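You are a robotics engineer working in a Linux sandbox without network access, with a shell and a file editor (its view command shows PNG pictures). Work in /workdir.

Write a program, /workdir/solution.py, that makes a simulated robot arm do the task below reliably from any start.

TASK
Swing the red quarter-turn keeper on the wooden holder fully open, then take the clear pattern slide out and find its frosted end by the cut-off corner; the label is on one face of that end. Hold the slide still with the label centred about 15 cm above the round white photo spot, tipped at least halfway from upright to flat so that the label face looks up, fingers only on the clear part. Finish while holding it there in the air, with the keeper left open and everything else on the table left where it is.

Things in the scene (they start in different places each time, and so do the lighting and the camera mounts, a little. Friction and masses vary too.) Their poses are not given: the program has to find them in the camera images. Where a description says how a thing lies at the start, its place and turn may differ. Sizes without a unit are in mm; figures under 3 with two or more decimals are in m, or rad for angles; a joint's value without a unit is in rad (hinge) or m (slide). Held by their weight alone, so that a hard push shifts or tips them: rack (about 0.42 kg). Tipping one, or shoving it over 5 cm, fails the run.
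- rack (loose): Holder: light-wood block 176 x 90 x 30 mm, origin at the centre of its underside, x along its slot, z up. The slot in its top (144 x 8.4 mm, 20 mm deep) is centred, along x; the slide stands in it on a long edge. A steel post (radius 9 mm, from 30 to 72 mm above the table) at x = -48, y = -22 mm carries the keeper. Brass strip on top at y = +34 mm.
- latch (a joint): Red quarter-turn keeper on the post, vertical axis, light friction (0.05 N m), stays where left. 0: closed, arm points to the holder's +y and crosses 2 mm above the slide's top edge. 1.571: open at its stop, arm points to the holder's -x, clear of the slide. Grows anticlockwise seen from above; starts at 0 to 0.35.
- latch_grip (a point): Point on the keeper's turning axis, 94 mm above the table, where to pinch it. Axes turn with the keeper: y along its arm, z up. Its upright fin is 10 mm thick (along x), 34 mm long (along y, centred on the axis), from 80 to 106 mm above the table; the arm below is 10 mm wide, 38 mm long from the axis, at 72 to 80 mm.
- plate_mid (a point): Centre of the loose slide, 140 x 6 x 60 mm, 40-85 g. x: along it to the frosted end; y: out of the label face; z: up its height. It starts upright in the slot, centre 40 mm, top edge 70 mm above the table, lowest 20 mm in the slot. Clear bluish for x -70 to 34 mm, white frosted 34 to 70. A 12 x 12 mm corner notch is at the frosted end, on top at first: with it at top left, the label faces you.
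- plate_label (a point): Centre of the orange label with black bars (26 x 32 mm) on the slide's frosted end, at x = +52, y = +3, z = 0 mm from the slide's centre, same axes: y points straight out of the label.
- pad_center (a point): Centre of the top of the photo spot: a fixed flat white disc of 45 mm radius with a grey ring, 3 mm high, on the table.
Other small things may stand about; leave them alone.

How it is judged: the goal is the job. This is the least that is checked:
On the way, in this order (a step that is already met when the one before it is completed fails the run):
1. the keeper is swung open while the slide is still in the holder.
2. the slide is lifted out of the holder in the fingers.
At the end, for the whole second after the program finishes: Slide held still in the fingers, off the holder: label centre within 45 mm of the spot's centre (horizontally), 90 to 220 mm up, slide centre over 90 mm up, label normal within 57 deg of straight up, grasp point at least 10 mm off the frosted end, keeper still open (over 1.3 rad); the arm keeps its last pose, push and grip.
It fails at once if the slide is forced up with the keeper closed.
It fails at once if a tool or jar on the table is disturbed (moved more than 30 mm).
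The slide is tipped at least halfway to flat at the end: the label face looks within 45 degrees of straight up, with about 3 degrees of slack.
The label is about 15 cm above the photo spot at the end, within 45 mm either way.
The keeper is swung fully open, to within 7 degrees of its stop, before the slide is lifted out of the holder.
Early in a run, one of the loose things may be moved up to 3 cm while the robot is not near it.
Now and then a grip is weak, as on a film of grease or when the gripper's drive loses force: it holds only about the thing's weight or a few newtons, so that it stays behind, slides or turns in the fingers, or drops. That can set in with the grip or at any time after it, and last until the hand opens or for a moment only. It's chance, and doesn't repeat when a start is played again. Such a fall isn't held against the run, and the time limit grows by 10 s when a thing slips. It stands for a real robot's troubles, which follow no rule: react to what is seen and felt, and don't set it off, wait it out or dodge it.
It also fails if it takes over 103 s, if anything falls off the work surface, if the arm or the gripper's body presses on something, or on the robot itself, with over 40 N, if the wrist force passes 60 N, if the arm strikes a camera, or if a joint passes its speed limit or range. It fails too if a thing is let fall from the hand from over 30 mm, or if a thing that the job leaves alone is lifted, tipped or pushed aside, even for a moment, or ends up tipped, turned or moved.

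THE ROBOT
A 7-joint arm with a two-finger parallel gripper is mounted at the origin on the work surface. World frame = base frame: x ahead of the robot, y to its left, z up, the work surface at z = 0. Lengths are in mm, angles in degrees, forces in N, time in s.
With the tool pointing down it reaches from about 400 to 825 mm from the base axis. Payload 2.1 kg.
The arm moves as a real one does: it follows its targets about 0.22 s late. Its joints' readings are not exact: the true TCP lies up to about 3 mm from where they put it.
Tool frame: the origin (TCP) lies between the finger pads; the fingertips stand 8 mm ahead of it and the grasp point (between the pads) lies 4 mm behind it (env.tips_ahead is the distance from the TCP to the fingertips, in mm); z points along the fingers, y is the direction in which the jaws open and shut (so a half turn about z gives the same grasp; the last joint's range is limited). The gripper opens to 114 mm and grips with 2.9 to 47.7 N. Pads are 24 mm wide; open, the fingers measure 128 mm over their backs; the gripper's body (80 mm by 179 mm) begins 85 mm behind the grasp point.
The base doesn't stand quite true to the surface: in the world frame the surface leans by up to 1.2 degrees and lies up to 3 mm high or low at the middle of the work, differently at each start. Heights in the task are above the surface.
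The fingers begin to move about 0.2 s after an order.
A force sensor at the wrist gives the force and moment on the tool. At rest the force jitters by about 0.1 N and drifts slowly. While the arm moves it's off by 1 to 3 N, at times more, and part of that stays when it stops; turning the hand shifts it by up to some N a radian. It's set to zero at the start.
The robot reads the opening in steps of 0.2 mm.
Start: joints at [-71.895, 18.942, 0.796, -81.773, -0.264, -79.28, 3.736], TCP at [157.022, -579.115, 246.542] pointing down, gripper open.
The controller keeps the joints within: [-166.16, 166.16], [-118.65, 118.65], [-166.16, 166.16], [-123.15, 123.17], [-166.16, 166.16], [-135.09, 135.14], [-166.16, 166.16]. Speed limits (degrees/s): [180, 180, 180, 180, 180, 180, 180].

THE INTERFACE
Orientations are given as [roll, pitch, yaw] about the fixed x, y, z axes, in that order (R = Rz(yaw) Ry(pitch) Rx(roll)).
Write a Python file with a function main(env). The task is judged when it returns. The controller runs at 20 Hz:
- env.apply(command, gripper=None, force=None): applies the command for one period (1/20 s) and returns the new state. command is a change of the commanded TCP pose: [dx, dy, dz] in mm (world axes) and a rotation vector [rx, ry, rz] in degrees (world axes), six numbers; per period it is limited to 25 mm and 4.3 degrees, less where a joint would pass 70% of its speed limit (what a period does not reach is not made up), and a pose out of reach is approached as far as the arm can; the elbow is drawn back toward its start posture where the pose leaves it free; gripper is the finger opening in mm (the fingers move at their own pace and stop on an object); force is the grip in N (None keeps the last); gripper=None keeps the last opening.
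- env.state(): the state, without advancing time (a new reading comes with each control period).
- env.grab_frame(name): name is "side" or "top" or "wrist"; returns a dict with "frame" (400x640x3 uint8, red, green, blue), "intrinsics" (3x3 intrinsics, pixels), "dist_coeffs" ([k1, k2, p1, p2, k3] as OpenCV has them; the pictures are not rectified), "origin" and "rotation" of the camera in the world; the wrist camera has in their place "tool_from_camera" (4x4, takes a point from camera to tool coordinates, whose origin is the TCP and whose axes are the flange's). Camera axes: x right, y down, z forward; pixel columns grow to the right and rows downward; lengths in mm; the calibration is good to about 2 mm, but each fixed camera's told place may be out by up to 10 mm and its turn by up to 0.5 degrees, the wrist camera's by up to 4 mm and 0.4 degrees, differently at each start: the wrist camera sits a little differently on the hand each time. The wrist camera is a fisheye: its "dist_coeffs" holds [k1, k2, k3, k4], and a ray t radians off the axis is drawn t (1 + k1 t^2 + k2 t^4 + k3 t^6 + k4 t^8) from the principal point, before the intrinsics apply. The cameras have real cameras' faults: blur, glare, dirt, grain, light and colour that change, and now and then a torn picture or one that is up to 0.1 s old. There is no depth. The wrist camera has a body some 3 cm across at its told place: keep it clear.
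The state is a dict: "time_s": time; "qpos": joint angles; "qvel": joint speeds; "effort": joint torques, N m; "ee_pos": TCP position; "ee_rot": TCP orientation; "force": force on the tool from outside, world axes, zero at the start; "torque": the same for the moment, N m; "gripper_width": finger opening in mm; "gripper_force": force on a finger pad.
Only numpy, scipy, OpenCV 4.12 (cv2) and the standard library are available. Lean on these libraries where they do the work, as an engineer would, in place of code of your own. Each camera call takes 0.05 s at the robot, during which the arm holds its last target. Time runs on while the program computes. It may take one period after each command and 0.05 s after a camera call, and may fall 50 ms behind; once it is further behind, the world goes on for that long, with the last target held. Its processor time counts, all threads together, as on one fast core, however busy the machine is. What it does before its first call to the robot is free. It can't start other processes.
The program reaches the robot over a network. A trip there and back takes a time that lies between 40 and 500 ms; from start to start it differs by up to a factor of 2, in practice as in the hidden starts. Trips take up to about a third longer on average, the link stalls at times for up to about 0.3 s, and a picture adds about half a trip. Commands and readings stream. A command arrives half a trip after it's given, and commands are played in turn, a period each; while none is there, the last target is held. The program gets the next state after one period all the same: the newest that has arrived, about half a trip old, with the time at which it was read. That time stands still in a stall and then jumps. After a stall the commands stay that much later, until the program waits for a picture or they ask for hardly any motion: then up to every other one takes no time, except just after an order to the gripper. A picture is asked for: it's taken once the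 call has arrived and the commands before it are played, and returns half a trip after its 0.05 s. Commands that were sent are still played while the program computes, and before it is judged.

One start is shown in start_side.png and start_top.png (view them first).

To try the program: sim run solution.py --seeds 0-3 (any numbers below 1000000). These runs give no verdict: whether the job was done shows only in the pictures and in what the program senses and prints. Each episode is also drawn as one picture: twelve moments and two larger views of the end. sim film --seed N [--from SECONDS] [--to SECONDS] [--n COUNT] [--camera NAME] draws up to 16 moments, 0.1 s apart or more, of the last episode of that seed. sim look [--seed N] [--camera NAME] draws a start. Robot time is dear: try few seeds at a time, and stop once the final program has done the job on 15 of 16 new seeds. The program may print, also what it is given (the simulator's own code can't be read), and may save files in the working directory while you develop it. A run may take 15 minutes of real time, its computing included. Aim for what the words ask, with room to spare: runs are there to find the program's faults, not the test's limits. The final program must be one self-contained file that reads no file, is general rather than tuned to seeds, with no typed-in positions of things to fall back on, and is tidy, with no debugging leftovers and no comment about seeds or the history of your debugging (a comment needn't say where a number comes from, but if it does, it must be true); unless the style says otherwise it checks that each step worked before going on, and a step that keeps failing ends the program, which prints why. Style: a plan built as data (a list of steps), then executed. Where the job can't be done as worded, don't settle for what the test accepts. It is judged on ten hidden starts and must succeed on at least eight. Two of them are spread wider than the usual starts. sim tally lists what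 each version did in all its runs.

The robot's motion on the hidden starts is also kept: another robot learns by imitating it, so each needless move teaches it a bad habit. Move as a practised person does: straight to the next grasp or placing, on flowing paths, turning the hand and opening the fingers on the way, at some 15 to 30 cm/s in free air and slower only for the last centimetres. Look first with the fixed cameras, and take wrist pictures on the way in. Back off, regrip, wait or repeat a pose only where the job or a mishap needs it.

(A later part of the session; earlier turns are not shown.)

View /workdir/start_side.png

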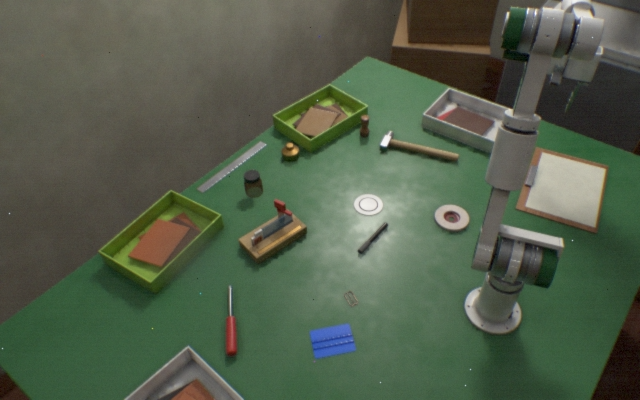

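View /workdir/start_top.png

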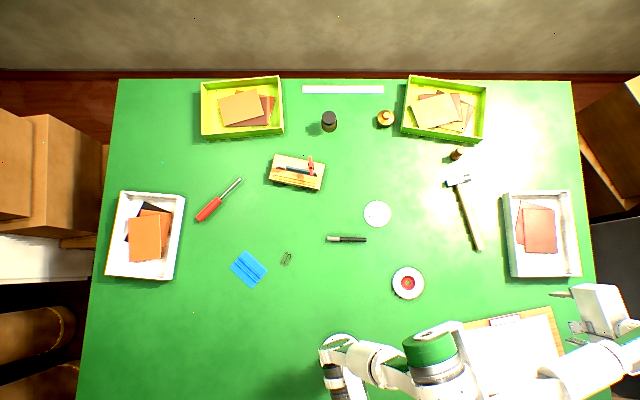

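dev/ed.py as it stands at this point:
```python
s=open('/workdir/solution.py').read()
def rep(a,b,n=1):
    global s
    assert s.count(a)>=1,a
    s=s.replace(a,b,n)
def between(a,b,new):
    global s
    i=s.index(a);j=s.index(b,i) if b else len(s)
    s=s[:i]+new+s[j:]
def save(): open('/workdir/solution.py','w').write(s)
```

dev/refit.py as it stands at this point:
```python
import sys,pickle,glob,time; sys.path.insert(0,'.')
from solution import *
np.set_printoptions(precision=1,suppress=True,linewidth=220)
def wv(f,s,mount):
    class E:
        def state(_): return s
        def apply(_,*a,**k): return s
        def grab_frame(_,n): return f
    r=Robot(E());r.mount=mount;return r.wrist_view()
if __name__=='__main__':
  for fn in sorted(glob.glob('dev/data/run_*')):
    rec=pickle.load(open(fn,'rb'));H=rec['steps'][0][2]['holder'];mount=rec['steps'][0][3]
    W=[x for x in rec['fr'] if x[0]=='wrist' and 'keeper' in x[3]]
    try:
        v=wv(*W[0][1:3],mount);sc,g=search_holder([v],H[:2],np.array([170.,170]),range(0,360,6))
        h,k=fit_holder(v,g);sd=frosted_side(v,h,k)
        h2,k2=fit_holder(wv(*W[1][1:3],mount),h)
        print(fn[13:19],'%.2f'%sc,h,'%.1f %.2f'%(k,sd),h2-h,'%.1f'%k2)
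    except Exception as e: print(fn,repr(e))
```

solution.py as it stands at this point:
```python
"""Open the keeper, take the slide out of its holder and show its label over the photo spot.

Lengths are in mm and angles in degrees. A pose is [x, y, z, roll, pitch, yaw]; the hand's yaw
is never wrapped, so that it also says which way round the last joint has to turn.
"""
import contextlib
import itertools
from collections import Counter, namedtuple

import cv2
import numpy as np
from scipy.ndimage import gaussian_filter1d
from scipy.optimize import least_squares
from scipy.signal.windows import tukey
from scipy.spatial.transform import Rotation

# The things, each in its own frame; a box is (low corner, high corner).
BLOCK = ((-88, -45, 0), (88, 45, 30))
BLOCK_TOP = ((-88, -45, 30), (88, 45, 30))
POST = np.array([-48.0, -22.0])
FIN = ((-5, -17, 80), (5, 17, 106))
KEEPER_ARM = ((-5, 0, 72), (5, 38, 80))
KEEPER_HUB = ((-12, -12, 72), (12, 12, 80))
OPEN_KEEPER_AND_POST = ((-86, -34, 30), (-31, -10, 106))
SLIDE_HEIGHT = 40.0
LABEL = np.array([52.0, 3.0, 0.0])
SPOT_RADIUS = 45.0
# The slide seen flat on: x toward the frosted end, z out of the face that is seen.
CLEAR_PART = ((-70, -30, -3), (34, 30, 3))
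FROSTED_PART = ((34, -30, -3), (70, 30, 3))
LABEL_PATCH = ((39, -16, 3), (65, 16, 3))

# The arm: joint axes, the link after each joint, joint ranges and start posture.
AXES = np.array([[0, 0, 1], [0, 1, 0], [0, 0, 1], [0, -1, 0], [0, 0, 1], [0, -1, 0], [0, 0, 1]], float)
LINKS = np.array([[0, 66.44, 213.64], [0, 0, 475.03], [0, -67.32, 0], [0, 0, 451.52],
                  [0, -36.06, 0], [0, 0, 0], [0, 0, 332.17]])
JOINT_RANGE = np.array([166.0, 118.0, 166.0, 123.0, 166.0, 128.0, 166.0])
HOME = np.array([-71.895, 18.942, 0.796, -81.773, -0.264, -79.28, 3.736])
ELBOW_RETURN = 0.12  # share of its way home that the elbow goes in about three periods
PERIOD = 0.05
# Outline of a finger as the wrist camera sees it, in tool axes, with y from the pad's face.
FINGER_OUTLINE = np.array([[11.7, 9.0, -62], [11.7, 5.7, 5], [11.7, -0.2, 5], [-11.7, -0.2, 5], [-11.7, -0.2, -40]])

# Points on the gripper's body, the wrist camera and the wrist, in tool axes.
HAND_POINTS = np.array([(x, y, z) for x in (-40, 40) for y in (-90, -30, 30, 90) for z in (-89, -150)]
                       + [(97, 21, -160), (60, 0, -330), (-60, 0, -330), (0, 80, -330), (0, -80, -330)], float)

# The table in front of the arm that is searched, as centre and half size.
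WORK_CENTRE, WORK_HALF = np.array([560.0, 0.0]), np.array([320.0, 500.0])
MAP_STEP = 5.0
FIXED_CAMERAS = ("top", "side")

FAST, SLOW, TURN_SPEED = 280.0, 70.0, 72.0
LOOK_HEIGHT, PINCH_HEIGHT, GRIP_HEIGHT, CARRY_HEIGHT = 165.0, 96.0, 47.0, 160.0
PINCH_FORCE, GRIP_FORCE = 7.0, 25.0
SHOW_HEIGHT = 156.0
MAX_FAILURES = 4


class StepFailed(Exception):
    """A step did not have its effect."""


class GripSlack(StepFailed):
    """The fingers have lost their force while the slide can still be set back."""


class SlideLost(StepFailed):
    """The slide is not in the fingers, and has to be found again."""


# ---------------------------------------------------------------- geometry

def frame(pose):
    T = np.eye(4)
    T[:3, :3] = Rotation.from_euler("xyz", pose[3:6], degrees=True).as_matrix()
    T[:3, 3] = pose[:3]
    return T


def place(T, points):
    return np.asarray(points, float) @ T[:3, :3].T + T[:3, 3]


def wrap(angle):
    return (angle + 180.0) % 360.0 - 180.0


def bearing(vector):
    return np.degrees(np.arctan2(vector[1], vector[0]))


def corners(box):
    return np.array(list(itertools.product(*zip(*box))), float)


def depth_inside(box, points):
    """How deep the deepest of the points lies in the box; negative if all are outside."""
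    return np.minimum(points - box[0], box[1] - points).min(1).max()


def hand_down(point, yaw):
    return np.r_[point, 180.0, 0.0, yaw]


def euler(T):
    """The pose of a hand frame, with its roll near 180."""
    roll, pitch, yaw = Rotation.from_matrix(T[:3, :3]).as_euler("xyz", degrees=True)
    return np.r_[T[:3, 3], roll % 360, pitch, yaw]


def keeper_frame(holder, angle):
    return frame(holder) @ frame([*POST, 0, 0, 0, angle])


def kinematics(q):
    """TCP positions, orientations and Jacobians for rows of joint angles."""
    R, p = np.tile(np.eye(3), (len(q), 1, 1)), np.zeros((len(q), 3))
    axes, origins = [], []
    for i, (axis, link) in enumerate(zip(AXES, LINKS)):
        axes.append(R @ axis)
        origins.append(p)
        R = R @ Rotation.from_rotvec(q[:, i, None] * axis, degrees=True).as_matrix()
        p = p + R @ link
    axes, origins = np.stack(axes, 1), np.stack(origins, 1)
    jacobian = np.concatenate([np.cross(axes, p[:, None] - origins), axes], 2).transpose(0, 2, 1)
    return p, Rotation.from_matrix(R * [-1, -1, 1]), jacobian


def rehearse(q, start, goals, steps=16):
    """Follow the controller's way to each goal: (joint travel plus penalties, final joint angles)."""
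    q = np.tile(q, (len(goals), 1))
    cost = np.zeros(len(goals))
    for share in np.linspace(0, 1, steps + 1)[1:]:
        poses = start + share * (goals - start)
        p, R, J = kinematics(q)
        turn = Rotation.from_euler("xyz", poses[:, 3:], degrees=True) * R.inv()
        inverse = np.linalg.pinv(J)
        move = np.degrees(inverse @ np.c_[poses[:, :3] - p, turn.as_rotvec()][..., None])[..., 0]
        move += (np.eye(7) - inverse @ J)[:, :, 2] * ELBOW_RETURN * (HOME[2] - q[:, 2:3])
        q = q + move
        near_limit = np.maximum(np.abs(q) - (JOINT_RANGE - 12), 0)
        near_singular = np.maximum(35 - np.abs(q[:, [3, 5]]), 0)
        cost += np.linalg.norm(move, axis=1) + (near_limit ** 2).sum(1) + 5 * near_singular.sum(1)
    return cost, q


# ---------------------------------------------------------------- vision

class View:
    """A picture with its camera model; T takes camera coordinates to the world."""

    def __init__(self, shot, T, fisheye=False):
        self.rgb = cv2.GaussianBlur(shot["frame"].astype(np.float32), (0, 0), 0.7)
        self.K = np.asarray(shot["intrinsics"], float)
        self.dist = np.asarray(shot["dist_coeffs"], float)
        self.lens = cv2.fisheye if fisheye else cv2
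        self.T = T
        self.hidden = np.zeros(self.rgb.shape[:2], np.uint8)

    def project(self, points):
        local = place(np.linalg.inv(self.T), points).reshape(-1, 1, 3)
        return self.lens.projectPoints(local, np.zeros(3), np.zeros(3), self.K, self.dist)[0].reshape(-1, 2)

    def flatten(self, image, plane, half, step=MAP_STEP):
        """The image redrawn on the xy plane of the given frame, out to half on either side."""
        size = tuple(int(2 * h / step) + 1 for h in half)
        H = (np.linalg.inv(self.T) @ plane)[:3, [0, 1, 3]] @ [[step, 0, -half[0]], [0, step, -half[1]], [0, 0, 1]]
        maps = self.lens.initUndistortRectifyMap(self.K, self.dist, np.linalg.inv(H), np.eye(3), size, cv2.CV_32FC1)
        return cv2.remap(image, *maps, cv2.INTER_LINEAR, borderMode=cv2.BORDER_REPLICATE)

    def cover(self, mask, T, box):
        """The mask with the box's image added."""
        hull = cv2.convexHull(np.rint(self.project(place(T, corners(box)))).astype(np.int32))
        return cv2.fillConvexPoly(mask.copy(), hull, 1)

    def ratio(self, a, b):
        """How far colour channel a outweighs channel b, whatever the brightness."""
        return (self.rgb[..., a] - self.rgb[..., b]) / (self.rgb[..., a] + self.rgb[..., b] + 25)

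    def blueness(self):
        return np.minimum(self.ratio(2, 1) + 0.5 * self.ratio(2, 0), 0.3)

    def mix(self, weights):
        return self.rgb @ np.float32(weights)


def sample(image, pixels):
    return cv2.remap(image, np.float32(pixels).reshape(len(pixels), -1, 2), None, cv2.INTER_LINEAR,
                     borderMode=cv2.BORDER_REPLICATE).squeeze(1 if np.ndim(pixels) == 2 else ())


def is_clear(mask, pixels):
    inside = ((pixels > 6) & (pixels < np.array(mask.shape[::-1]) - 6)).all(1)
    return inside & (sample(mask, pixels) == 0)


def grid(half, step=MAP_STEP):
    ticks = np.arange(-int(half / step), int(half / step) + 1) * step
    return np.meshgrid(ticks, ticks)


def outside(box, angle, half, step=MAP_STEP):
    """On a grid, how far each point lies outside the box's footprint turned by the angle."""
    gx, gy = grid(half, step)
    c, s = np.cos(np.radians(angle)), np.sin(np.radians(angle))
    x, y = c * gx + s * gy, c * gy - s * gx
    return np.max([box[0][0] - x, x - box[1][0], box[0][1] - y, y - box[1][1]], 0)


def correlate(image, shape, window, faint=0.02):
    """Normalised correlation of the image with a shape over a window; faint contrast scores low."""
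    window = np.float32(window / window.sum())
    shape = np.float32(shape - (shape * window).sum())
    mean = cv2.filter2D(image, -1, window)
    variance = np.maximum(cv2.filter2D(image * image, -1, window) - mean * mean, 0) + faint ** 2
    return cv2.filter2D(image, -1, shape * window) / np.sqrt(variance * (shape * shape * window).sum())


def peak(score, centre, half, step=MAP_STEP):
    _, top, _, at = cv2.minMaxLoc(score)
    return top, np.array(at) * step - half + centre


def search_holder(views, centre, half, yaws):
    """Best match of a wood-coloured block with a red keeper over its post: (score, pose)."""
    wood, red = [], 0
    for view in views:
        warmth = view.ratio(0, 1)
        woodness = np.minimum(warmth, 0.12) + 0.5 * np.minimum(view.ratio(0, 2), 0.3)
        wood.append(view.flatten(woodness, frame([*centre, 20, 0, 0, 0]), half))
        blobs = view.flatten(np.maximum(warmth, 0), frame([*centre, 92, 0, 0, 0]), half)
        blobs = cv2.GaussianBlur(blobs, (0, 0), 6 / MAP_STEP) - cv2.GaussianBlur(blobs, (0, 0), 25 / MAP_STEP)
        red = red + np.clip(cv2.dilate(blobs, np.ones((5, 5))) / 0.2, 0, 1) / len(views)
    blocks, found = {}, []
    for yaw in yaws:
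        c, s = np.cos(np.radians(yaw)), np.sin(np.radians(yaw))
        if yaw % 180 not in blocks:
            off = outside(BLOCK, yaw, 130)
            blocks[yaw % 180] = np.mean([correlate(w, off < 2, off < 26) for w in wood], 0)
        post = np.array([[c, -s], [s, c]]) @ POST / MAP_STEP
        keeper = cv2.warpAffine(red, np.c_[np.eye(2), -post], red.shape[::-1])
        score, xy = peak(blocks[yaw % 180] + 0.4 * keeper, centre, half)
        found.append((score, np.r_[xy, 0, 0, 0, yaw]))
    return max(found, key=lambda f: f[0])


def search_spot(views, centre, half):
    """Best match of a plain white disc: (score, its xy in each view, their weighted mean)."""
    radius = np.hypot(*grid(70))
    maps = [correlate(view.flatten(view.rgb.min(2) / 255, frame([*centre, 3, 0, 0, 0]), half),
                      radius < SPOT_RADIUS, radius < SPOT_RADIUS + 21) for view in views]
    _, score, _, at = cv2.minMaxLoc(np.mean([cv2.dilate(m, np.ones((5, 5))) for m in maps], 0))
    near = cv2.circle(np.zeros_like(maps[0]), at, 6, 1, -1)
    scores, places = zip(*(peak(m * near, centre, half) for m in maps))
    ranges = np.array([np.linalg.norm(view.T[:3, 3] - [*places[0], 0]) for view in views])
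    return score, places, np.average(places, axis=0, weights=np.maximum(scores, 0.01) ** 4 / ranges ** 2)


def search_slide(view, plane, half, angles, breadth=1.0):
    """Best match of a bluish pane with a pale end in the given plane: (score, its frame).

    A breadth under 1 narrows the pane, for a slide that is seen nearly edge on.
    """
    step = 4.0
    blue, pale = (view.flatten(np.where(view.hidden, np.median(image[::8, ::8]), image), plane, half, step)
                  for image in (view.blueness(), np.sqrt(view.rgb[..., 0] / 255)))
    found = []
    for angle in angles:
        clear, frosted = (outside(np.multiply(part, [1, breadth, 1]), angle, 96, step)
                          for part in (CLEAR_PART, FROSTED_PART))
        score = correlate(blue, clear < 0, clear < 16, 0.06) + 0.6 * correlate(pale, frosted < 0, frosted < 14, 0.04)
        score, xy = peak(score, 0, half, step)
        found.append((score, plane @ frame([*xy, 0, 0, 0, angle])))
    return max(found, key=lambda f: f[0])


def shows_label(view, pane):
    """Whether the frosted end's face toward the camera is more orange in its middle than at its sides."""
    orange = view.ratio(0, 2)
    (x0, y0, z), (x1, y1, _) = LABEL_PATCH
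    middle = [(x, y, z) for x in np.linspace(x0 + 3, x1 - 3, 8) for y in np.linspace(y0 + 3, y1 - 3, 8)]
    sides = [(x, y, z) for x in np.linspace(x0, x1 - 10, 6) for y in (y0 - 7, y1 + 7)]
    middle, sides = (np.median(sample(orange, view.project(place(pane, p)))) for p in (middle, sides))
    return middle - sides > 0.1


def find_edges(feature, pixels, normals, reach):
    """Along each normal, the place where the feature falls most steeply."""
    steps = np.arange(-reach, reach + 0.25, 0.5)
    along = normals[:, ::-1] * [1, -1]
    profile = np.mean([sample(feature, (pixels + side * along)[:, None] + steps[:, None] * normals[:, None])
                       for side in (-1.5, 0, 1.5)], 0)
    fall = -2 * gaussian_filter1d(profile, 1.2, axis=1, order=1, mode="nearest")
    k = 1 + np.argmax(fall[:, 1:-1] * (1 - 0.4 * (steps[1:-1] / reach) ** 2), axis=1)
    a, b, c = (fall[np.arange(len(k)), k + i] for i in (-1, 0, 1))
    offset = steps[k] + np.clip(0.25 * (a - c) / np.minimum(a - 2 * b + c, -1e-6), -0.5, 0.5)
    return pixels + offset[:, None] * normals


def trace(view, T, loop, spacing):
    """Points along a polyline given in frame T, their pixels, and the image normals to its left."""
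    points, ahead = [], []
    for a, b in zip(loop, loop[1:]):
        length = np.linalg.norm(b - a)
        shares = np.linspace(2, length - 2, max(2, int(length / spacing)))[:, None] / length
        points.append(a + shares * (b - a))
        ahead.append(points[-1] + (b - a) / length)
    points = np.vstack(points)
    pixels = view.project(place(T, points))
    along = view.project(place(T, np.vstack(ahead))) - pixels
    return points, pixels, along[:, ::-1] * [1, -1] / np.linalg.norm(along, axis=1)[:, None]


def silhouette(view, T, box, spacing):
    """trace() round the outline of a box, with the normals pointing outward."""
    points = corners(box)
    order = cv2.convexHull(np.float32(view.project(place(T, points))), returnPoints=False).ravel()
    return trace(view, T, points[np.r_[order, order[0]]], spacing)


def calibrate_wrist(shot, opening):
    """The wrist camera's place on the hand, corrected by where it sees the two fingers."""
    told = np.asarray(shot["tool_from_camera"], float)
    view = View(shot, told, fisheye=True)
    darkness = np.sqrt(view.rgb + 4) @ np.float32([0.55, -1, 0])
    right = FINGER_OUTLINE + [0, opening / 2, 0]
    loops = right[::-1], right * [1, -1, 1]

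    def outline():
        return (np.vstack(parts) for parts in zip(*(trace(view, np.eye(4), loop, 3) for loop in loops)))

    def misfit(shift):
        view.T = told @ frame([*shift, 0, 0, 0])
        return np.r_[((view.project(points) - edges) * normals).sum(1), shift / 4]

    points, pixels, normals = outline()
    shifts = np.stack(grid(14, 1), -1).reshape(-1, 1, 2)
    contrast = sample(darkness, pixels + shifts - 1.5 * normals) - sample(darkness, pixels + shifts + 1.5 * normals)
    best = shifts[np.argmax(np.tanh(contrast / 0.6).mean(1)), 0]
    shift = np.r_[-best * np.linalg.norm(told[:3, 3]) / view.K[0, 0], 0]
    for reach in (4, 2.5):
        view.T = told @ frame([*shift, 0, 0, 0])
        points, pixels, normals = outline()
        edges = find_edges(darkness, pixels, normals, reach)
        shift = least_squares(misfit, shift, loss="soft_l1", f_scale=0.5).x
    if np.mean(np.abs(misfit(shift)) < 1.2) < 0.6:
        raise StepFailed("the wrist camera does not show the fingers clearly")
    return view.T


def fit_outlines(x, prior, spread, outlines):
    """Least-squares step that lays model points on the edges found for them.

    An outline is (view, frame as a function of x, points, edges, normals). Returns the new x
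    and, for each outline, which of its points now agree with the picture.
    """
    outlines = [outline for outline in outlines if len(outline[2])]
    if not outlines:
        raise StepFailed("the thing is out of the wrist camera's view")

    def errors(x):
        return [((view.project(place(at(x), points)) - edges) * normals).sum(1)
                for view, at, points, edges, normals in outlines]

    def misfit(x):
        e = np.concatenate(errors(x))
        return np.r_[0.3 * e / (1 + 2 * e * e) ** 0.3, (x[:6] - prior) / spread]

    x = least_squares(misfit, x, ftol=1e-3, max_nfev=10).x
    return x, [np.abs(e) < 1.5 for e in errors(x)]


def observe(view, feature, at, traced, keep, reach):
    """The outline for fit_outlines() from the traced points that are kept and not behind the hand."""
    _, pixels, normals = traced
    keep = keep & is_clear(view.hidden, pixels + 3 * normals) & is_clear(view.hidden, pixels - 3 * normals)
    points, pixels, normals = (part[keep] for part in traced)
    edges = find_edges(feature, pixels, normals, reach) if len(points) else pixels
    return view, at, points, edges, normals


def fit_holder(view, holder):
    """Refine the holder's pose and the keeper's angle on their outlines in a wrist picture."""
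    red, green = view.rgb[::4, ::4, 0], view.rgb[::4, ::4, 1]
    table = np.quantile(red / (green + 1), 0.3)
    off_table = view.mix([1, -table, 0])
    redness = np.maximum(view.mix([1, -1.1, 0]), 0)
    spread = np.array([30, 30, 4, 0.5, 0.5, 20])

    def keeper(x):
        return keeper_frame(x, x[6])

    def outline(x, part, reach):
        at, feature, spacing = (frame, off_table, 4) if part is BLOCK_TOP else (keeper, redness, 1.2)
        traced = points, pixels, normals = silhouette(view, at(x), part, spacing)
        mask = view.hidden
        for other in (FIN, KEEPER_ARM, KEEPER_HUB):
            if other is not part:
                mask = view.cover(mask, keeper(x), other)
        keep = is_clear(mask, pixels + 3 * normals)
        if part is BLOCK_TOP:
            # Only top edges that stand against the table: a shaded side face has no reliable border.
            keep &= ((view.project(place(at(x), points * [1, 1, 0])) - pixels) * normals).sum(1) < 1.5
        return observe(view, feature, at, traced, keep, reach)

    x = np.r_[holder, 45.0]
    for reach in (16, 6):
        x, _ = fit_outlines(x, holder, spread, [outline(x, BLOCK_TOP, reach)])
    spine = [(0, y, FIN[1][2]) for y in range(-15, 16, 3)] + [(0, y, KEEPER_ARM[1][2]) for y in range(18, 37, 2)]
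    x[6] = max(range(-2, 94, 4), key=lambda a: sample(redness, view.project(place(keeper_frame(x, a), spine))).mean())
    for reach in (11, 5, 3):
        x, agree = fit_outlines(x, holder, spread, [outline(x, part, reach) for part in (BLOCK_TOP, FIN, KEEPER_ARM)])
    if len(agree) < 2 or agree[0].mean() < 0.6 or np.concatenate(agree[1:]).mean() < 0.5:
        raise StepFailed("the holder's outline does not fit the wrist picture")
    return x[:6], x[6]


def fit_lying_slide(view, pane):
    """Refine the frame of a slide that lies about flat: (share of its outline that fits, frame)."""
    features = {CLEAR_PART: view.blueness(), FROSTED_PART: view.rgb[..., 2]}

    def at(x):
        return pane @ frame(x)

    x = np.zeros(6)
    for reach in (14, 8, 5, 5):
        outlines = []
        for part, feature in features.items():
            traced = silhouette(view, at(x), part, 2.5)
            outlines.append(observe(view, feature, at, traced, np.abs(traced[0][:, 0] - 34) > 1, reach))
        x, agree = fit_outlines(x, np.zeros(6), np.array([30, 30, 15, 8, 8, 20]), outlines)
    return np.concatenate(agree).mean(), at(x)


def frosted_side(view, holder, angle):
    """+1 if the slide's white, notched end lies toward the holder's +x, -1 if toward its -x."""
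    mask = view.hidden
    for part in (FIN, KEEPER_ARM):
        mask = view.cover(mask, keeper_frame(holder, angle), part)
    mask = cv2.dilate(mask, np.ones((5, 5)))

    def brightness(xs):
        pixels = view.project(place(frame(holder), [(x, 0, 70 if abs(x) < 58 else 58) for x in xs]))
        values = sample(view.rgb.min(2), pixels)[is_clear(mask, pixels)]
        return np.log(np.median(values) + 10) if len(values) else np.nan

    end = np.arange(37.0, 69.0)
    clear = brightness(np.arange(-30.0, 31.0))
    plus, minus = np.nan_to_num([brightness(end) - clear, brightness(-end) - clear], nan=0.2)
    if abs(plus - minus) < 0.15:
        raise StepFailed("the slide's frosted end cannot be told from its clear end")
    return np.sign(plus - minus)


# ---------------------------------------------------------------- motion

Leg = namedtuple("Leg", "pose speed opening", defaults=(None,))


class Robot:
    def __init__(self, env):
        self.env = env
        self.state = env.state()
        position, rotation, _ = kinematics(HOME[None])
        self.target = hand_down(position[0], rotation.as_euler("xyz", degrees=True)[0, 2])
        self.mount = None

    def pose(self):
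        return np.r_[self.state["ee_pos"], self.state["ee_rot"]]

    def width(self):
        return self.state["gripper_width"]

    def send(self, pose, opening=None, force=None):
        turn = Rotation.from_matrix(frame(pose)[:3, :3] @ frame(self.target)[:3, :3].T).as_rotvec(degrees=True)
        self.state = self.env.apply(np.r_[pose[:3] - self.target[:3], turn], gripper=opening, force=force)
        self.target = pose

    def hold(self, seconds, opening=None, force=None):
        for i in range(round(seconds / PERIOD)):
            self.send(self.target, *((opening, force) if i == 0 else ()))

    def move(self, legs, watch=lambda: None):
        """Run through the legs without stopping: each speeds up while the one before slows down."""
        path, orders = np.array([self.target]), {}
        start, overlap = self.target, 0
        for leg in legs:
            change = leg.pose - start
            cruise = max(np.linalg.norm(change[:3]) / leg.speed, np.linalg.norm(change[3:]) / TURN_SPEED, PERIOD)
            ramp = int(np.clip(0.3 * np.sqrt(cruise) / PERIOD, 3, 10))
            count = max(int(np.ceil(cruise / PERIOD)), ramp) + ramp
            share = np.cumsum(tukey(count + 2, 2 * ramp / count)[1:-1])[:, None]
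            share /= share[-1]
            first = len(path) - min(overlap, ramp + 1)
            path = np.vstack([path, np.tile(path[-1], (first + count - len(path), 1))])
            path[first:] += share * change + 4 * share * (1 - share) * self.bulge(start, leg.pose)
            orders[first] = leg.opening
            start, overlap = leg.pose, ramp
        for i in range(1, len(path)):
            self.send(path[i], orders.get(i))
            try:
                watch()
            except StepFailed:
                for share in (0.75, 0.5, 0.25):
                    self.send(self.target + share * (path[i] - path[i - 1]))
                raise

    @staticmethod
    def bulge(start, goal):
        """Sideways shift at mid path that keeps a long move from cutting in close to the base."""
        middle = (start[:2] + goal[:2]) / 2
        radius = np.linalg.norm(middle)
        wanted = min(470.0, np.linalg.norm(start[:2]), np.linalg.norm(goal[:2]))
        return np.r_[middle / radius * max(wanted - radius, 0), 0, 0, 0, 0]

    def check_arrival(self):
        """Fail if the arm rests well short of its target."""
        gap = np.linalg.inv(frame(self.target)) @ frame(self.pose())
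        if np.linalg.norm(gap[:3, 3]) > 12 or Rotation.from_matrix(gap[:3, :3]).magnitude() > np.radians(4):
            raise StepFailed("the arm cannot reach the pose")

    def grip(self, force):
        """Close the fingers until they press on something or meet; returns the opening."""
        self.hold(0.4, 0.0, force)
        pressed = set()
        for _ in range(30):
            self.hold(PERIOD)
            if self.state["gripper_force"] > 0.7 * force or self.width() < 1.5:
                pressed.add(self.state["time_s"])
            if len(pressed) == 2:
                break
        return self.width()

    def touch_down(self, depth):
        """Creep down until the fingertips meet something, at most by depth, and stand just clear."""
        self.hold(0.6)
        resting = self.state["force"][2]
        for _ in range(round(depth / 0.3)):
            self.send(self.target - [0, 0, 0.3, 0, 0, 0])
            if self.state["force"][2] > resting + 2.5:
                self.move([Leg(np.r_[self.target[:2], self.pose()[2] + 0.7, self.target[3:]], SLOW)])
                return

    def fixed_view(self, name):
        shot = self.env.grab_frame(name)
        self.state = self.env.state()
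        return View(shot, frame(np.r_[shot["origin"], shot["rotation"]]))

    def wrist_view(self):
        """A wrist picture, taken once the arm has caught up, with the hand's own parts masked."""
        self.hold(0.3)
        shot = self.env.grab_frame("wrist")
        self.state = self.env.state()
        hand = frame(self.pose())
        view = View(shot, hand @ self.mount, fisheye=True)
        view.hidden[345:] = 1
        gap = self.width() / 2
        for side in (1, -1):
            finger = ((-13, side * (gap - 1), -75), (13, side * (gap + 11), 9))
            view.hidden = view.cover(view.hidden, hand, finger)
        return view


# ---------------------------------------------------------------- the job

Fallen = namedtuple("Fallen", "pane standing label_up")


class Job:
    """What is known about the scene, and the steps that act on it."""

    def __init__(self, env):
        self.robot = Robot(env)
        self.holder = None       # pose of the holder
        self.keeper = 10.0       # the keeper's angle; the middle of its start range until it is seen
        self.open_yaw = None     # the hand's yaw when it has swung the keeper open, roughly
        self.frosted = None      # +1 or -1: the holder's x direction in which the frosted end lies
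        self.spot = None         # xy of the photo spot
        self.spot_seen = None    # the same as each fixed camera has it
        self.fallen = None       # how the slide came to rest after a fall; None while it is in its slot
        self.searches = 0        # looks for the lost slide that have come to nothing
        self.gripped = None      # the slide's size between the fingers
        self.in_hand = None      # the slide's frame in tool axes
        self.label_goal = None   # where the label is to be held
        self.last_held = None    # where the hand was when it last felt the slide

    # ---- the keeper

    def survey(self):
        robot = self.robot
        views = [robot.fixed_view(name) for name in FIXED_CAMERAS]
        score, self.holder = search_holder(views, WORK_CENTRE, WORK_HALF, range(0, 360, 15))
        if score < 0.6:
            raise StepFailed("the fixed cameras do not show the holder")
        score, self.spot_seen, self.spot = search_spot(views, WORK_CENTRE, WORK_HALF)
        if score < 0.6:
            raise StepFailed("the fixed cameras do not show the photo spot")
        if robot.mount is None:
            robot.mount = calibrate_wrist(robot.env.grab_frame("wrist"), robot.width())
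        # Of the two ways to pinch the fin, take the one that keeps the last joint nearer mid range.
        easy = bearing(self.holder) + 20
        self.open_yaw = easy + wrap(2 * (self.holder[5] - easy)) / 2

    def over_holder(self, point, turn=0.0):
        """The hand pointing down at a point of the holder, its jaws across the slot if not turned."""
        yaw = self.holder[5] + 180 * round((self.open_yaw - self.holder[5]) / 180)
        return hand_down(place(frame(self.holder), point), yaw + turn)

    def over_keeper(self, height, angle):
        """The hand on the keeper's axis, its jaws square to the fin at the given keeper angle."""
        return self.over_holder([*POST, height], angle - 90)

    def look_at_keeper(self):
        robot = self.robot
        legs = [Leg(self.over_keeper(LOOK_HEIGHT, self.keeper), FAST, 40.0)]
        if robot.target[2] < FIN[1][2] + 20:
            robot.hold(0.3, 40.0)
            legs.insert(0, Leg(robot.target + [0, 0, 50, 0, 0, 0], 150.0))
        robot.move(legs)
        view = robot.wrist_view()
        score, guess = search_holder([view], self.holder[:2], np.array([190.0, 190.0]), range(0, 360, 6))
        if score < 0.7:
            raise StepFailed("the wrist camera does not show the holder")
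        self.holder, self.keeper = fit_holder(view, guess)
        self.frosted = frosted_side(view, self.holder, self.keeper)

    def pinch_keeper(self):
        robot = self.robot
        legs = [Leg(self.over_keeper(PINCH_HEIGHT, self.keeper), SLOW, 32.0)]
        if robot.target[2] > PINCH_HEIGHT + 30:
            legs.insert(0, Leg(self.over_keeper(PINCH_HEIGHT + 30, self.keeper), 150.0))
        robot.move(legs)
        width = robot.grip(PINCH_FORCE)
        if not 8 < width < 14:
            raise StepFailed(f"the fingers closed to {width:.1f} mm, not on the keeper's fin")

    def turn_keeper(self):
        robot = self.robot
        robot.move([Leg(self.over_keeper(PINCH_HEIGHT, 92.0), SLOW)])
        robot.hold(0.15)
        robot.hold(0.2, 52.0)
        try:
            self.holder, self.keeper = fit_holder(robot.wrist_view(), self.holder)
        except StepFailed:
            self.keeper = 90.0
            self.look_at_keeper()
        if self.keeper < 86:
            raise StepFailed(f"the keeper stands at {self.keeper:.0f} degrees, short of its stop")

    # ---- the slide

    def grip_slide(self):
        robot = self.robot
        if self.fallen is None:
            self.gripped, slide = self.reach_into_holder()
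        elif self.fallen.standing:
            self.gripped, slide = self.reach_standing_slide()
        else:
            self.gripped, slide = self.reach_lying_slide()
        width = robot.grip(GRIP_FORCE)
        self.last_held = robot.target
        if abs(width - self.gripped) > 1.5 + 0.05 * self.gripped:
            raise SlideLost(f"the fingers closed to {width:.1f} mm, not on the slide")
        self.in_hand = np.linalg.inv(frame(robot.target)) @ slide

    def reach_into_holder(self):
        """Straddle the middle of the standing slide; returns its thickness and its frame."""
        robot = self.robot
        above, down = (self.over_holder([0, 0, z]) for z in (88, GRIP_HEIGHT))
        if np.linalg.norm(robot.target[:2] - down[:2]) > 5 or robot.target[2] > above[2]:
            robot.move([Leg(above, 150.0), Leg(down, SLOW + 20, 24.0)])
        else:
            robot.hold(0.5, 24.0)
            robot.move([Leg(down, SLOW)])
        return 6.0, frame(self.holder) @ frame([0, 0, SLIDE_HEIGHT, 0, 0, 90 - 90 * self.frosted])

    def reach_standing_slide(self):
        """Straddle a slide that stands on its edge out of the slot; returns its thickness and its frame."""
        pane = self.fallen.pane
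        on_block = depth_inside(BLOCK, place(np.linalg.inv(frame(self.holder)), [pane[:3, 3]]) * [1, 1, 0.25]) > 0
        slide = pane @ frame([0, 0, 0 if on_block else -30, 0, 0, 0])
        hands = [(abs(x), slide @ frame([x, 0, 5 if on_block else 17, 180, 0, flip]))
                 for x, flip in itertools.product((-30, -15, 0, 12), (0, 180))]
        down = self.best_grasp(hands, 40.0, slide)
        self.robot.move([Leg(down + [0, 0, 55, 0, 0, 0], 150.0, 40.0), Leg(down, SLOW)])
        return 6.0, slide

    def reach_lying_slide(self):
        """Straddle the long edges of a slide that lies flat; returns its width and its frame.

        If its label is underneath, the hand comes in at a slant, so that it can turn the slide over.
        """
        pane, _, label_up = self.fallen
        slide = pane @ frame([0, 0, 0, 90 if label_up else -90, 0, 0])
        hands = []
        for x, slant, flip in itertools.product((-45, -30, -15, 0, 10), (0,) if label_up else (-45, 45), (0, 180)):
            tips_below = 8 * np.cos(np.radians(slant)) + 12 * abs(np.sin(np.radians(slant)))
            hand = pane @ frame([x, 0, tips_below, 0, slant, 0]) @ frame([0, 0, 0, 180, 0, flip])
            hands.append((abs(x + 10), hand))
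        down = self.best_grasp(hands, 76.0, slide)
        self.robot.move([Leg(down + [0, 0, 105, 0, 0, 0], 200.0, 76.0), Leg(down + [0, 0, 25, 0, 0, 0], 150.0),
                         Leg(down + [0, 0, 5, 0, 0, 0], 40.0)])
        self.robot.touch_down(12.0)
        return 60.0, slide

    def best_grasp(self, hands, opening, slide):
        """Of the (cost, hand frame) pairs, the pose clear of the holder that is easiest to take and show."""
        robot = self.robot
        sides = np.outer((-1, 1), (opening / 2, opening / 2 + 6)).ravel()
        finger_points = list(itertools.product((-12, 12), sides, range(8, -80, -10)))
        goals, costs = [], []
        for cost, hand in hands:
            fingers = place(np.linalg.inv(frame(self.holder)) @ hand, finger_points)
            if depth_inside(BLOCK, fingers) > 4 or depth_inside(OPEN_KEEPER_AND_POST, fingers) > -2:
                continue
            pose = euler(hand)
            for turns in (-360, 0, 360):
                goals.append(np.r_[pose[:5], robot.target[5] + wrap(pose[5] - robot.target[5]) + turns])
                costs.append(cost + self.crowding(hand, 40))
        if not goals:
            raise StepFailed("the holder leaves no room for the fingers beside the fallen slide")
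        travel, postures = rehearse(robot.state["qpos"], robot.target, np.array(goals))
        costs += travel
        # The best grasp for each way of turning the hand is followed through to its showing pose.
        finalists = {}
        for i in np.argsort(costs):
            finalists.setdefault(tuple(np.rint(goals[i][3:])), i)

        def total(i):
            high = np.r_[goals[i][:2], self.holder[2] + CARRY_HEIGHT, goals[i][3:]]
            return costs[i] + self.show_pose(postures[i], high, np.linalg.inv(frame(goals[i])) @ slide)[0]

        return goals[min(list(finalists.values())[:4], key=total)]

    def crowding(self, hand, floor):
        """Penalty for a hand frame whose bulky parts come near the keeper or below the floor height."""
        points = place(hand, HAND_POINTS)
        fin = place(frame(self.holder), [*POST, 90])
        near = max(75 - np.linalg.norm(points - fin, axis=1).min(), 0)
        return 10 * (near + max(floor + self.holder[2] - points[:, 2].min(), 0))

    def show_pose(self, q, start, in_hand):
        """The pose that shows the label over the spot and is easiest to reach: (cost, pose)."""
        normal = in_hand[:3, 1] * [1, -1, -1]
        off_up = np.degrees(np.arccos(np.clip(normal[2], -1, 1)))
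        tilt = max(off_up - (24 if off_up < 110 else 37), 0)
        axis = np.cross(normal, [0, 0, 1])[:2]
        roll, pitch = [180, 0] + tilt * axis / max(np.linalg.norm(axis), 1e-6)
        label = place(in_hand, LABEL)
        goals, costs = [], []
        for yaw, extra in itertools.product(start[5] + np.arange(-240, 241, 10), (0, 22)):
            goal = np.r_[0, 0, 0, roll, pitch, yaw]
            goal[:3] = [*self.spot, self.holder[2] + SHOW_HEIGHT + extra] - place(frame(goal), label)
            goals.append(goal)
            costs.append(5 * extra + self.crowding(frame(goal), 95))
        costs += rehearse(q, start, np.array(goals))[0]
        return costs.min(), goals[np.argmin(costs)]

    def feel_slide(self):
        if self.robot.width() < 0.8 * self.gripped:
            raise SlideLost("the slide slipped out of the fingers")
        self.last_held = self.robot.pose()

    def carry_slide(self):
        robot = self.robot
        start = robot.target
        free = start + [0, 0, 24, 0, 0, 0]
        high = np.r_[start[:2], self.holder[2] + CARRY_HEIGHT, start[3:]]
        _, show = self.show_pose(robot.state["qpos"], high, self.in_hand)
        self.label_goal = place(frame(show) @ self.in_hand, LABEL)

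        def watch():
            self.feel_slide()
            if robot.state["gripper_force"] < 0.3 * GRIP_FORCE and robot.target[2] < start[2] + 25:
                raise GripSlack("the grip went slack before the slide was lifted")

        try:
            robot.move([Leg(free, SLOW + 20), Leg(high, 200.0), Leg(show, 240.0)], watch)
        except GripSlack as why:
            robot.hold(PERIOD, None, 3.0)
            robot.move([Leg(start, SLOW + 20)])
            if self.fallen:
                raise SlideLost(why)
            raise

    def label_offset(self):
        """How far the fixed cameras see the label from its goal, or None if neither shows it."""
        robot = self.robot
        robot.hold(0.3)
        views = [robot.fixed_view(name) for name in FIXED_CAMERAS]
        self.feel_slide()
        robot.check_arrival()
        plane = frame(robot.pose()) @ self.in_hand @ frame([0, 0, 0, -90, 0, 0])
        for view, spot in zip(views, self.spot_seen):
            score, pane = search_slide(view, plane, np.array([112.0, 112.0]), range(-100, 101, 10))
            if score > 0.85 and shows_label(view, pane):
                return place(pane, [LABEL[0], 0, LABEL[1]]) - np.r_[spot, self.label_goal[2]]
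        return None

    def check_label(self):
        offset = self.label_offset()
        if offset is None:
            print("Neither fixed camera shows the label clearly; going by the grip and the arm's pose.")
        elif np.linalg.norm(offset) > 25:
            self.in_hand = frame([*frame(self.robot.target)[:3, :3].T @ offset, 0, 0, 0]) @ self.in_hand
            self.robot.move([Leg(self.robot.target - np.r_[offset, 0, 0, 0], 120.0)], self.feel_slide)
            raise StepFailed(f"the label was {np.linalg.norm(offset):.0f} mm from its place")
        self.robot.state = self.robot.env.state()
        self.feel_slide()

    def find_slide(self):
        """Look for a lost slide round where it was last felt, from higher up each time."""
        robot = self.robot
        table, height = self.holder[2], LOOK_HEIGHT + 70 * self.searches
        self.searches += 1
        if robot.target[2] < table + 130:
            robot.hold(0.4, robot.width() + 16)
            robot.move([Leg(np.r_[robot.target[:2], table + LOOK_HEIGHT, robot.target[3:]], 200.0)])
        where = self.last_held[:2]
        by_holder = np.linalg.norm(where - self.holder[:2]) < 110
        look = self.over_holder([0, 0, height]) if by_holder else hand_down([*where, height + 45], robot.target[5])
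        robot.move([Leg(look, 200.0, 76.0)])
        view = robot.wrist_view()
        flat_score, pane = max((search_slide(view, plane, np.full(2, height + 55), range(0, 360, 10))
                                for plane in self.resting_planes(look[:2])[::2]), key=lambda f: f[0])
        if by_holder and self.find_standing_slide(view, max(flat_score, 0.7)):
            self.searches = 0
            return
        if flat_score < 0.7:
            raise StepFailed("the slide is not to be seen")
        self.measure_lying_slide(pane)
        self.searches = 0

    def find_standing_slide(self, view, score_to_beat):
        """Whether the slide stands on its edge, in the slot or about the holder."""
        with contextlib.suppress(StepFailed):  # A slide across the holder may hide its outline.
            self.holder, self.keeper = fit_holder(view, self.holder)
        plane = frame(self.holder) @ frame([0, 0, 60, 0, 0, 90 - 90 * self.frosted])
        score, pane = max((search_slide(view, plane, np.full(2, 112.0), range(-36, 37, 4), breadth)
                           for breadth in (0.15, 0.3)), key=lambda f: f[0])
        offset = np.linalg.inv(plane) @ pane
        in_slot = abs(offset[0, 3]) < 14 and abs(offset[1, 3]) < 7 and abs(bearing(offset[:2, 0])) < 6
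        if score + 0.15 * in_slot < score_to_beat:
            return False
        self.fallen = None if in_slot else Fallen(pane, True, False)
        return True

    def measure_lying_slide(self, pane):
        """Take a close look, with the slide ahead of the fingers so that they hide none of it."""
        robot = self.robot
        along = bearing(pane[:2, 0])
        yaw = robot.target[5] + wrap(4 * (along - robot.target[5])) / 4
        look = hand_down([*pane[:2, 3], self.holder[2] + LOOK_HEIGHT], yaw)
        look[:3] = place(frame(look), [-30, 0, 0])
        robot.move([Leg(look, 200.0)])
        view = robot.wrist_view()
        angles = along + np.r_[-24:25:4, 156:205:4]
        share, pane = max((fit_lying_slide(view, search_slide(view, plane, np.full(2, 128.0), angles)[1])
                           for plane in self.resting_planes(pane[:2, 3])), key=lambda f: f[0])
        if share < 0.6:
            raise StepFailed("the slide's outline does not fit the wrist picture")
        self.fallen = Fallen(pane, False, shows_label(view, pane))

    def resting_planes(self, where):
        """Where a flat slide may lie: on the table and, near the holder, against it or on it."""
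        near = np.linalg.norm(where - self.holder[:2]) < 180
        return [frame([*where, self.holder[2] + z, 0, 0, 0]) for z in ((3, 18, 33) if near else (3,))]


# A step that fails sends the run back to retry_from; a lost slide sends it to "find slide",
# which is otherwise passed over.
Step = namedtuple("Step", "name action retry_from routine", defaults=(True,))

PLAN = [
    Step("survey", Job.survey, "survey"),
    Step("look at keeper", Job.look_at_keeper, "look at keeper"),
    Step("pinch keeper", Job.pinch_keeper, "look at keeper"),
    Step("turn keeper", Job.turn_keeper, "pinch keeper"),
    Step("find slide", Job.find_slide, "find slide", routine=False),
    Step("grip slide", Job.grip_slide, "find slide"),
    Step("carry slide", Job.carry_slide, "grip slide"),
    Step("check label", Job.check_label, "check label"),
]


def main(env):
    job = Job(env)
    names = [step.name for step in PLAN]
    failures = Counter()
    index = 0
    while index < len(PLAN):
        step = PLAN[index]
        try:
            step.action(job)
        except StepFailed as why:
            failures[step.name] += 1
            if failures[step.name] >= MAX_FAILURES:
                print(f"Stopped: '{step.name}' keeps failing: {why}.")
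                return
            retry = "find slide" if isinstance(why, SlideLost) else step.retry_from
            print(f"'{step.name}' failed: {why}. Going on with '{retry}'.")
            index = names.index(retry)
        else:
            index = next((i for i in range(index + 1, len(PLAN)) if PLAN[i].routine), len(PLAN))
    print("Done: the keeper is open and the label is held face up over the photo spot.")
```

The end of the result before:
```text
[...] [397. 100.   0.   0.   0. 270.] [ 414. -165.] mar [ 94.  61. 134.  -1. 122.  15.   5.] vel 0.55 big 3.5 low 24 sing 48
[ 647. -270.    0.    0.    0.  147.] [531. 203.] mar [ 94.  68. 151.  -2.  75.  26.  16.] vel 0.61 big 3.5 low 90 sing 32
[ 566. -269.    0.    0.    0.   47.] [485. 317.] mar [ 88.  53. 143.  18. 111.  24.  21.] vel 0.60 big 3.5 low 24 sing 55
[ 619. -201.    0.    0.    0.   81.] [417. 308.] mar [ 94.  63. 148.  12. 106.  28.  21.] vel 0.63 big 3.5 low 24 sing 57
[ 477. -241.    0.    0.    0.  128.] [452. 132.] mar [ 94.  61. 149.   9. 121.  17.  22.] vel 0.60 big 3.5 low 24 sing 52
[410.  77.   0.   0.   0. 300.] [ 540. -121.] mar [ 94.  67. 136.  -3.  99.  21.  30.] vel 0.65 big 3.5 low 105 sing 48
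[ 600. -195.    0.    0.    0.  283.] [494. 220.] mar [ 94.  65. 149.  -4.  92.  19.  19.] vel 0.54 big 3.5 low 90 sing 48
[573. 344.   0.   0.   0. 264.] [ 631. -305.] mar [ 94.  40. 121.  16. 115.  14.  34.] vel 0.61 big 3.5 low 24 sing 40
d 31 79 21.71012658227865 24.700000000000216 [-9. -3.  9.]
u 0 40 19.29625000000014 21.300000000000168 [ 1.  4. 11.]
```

```bash
cd /workdir/dev; python3 - <<'E'
from ed import *
rep('''    """Follow the controller's way to each goal: (joint travel plus penalties, final joint angles)."""''','''    """Follow the controller's way to each goal.

    Returns the joint travel plus penalties, the final joint angles, and the seconds the joints need.
    """''')
rep("    cost = np.zeros(len(goals))\n","    cost, seconds = np.zeros((2, len(goals)))\n")
rep("    return cost, q\n","        seconds = np.maximum(seconds, steps * np.abs(move).max(1) / JOINT_SPEED)\n    return cost, q, seconds\n")
rep("HOME = np","JOINT_SPEED = 95.0\nHOME = np")
rep('Leg = namedtuple("Leg", "pose speed opening", defaults=(None,))','Leg = namedtuple("Leg", "pose speed opening least_time", defaults=(None, PERIOD))')
rep("np.linalg.norm(change[3:]) / TURN_SPEED, PERIOD)","np.linalg.norm(change[3:]) / TURN_SPEED,\n                         leg.least_time)")
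between("    def check_arrival","    def grip(self",'''    def arrived(self):
        """Whether the resting arm is at its target; if it fell short, its pose becomes the target."""
        pose = self.pose()
        turn = frame(pose)[:3, :3]
        angles = least_squares(lambda a: (frame(np.r_[0, 0, 0, a])[:3, :3] - turn).ravel(), self.target[3:]).x
        if np.linalg.norm(pose[:3] - self.target[:3]) < 9 and np.abs(angles - self.target[3:]).max() < 2:
            return True
        self.target = np.r_[pose[:3], angles]
        return False

''')
rep('''        hand = frame(self.pose())
        view''','''        self.arrived()
        hand = frame(self.pose())
        view''')
rep("travel, postures = rehearse","travel, postures, _ = rehearse")
rep("is easiest to reach: (cost, pose).","is easiest to reach: (cost, leg to it).")
rep('''        costs += rehearse(q, start, np.array(goals))[0]
        return costs.min(), goals[np.argmin(costs)]
''','''        travel, _, seconds = rehearse(q, start, np.array(goals))
        best = np.argmin(costs + travel)
        return costs[best] + travel[best], Leg(goals[best], 240.0, None, min(seconds[best], 6.0))
''')
rep("def show_pose","def show_leg");rep("self.show_pose(","self.show_leg(",9)
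rep("(0,) if label_up else (-45, 45)","(0,) if label_up else (-45, 54)")
rep("hands.append((abs(x + 10), hand))","hands.append((abs(x - 10 if slant > 0 else x + 10), hand))")
rep("self.crowding(hand, 40)","self.crowding(hand, 30)")
between("    def carry_slide","    def find_slide",'''    def carry_slide(self):
        robot = self.robot
        start = high = robot.target
        legs = []
        if start[2] < self.holder[2] + 100:
            high = np.r_[start[:2], self.holder[2] + CARRY_HEIGHT, start[3:]]
            legs = [Leg(start + [0, 0, 24, 0, 0, 0], SLOW + 20), Leg(high, 200.0)]
        _, show = self.show_leg(robot.state["qpos"], high, self.in_hand)
        self.label_goal = place(frame(show.pose) @ self.in_hand, LABEL)

        def watch():
            self.feel_slide()
            if legs and robot.target[2] < start[2] + 25 and robot.state["gripper_force"] < 0.3 * GRIP_FORCE:
                raise GripSlack("the grip went slack before the slide was lifted")

        try:
            robot.move(legs + [show], watch)
        except GripSlack as why:
            robot.hold(PERIOD, None, 3.0)
            robot.move([Leg(start, SLOW + 20)])
            if self.fallen:
                raise SlideLost(why)
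            raise

    def check_label(self):
        """See with the fixed cameras that the label is face up and where it should be."""
        robot = self.robot
        robot.hold(0.3)
        views = [robot.fixed_view(name) for name in FIXED_CAMERAS]
        self.feel_slide()
        if not robot.arrived():
            raise StepFailed("the arm fell short of the showing pose")
        hand = frame(robot.pose())
        plane = hand @ self.in_hand @ frame([0, 0, 0, -90, 0, 0])
        for view, spot in zip(views, self.spot_seen):
            score, pane = search_slide(view, plane, np.full(2, 112.0), range(-100, 101, 10))
            if score > 0.85 and shows_label(view, pane):
                # Label and spot are compared in the same camera, so that its mounting error drops out.
                offset = place(pane, [LABEL[0], 0, LABEL[1]]) - np.r_[spot, self.label_goal[2]]
                if np.linalg.norm(offset) > 25:
                    self.in_hand = frame([*hand[:3, :3].T @ offset, 0, 0, 0]) @ self.in_hand
                    raise StepFailed(f"the label is {np.linalg.norm(offset):.0f} mm from its place")
                break
        else:
            print("Neither fixed camera shows the label clearly; going by the grip and the arm's pose.")
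        robot.state = robot.env.state()
        self.feel_slide()

''')
rep('Step("check label", Job.check_label, "check label")','Step("check label", Job.check_label, "carry slide")')
save()
E
cd ..; export OMP_NUM_THREADS=1; sed -i 's/e.mar.min()<(4 if mode==.n. else 0)/e.mar.min()<0/' dev/plan.py; (python3 dev/plan.py n 0 200 > /tmp/p1 &  python3 dev/plan.py d 1 80 >/tmp/p2 ; wait); cat /tmp/p1 /tmp/p2
sed -i 's/^from solution import \*/from solution import *\nimport solution; sys.modules["program"]=solution/' dev/refit.py
cat > dev/trk.py <<'E'
from refit import *
for fn in sorted(glob.glob('dev/data/run_*')):
    rec=pickle.load(open(fn,'rb'));tg=[s for s in rec['steps'] if s[0]=='pinch keeper'][0][4]
    L=[l[2] for l in rec['log'] if l[3]=='pinch keeper'];k=[i for i,l in enumerate(L) if l['gripper_width']<15][0]
    a=bearing(tg);R=frame([0,0,0,0,0,a])[:3,:3]
    T=[l[2] for l in rec['log'] if l[3]=='turn keeper']
    print(fn[-10:-4],'q3 %.0f'%L[k]['qpos'][2],'pre',R.T@(L[k-1]['ee_pos']-tg[:3]),'post',R.T@(L[-1]['ee_pos']-tg[:3]),'turn',R.T@(T[20]['ee_pos']-tg[:3]),R.T@(T[-1]['ee_pos']-tg[:3]))
E
python3 dev/trk.py
```

```text
[427.  72.   0.   0.   0.  25.] [ 642. -242.] mar [ 94.  81. 138.  -2. 102.  51. 101.] vel 0.38 big 3.4 low 110 sing 48
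[411.  55.   0.   0.   0. 209.] [ 445. -324.] mar [ 94.  78. 140.  -0. 110.  25.  39.] vel 0.43 big 3.5 low 110 sing 48
[402. 108.   0.   0.   0. 340.] [ 437. -294.] mar [ 94.  75. 128.  -6. 115.  24.  38.] vel 0.48 big 3.4 low 110 sing 48
[428.  88.   0.   0.   0. 327.] [ 507. -287.] mar [ 94.  70. 132.  -3. 125.  21.  33.] vel 0.46 big 3.4 low 110 sing 48
[ 398. -152.    0.    0.    0.    0.] [530. 236.] mar [ 94.  86. 151.  -1. 114.  47. 107.] vel 0.38 big 3.4 low 110 sing 48
[443. -72.   0.   0.   0. 330.] [433. 113.] mar [ 94.  80. 144.  -1. 135.  25.  60.] vel 0.38 big 3.4 low 110 sing 49
[ 402. -106.    0.    0.    0.   33.] [487. 254.] mar [ 94.  88. 149.  -0. 113.  47. 115.] vel 0.38 big 3.4 low 110 sing 48
[428. 128.   0.   0.   0. 313.] [ 484. -206.] mar [ 94.  74. 131.  -1. 113.  20.  12.] vel 0.50 big 3.4 low 110 sing 49
n 8 197 12.484263959390905 14.200000000000067 [-6.  1. 15.]
[400. 106.   0.   0.   0. 243.] [ 555. -128.] mar [ 94.  68. 136.  -0.  99.  25.  19.] vel 0.42 big 3.5 low 105 sing 48
[432. 265.   0.   0.   0.  99.] [ 429. -101.] mar [ 94.  70. 138.  -5. 102.  14.  11.] vel 0.46 big 3.5 low 105 sing 51
[397. -85.   0.   0.   0. 130.] [417. 234.] mar [ 94.  75. 149.  -2. 103.  35.  17.] vel 0.45 big 3.5 low 90 sing 48
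[397.  70.   0.   0.   0. 347.] [ 577. -317.] mar [ 94.  56. 131.  -8. 107.  35.  28.] vel 0.38 big 3.5 low 90 sing 48
[396. -99.   0.   0.   0. 112.] [544. 177.] mar [ 94.  67. 152.  -1.  99.  23.  20.] vel 0.41 big 3.4 low 105 sing 48
[397. 100.   0.   0.   0. 270.] [ 414. -165.] mar [ 94.  69. 134.  -1. 120.  22.   7.] vel 0.49 big 3.5 low 90 sing 48
[410.  77.   0.   0.   0. 300.] [ 540. -121.] mar [ 94.  67. 136.  -3.  99.  21.  30.] vel 0.54 big 3.5 low 105 sing 48
d 7 79 22.886708860759683 28.650000000000272 [-8. -1. 10.]
227167 q3 14 pre [-0.4  0.   0.2] post [-1.9 -0.7 -0.2] turn [ 2.2 -0.8 -0.2] [ 2.8 -3.  -0.3]
239957 q3 9 pre [-0.   1.3  0.4] post [0.2 0.2 0.1] turn [0.6 0.8 0. ] [-1.1  1.2 -1.2]
246229 q3 14 pre [-0.3  0.   0.4] post [-2.9 -1.  -0.2] turn [ 2.5  0.7 -0.2] [ 3.1 -1.7 -1. ]
246299 q3 15 pre [-0.3  0.   0.4] post [-2.3 -1.3 -0.3] turn [ 1.3  1.5 -0.4] [ 1.   2.  -1.1]
253250 q3 11 pre [-0.2  0.5  0.3] post [-0.2  0.4 -0.1] turn [ 0.3  0.7 -0.2] [-0.3  0.5 -1. ]
255098 q3 3 pre [ 0.1 -0.1  0.7] post [ 1.2 -0.1  0.3] turn [-1.1  0.9  0.2] [-0.4 -2.3  0.2]
256417 q3 2 pre [ 0.  -0.   0.6] post [-0.   1.2  0.4] turn [-0.5  1.6  0.3] [-0.3  1.   0.2]
258847 q3 7 pre [-0.1  0.4  0.5] post [ 0.6 -0.4  0.2] turn [ 0.6 -0.4  0.1] [-0.1 -0.2 -1.2]
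262801 q3 5 pre [0.1 0.1 0.7] post [-0.4 -0.2  0.4] turn [ 0.1 -0.7  0.3] [ 0.5 -2.1  0.3]
264060 q3 10 pre [-0.3  0.2  0.3] post [-0.6  0.4 -0.1] turn [ 1.4  2.1 -0.2] [ 1.   2.  -1.1]
266490 q3 12 pre [-0.1  3.3  0.2] post [-1.5  2.4 -0.1] turn [ 0.6 -2.8 -0.1] [ 1.5 -6.4 -1. ]
274055 q3 10 pre [0.3 3.6 0.4] post [0.7 1.3 0.2] turn [ 2.1 -0.9  0.2] [ 1.7 -2.9 -0.7]
275065 q3 12 pre [-0.4 -0.1  0.3] post [-0.9 -0.1 -0.3] turn [-0.8 -0.3 -0.3] [-0.6 -0.6 -0.4]
285027 q3 13 pre [-0.4 -0.   0.2] post [-0.7  0.1 -0.2] turn [ 0.3 -2.9 -0.3] [ 2.2 -4.8 -0.3]
293197 q3 5 pre [0.1 0.  0.7] post [ 0.2 -0.1  0.3] turn [0.6 0.  0.2] [ 0.3 -0.1  0.1]
297364 q3 13 pre [-0.5  0.   0.1] post [ 2.4 -0.5  3.2] turn [ 0.7 -1.8 -0.3] [ 2.5 -0.5  3.2]
298527 q3 7 pre [-0.2 -0.1  0.4] post [-0.5 -0.8  0. ] turn [ 0.  -1.4 -0. ] [ 1.4 -2.7 -0. ]
```

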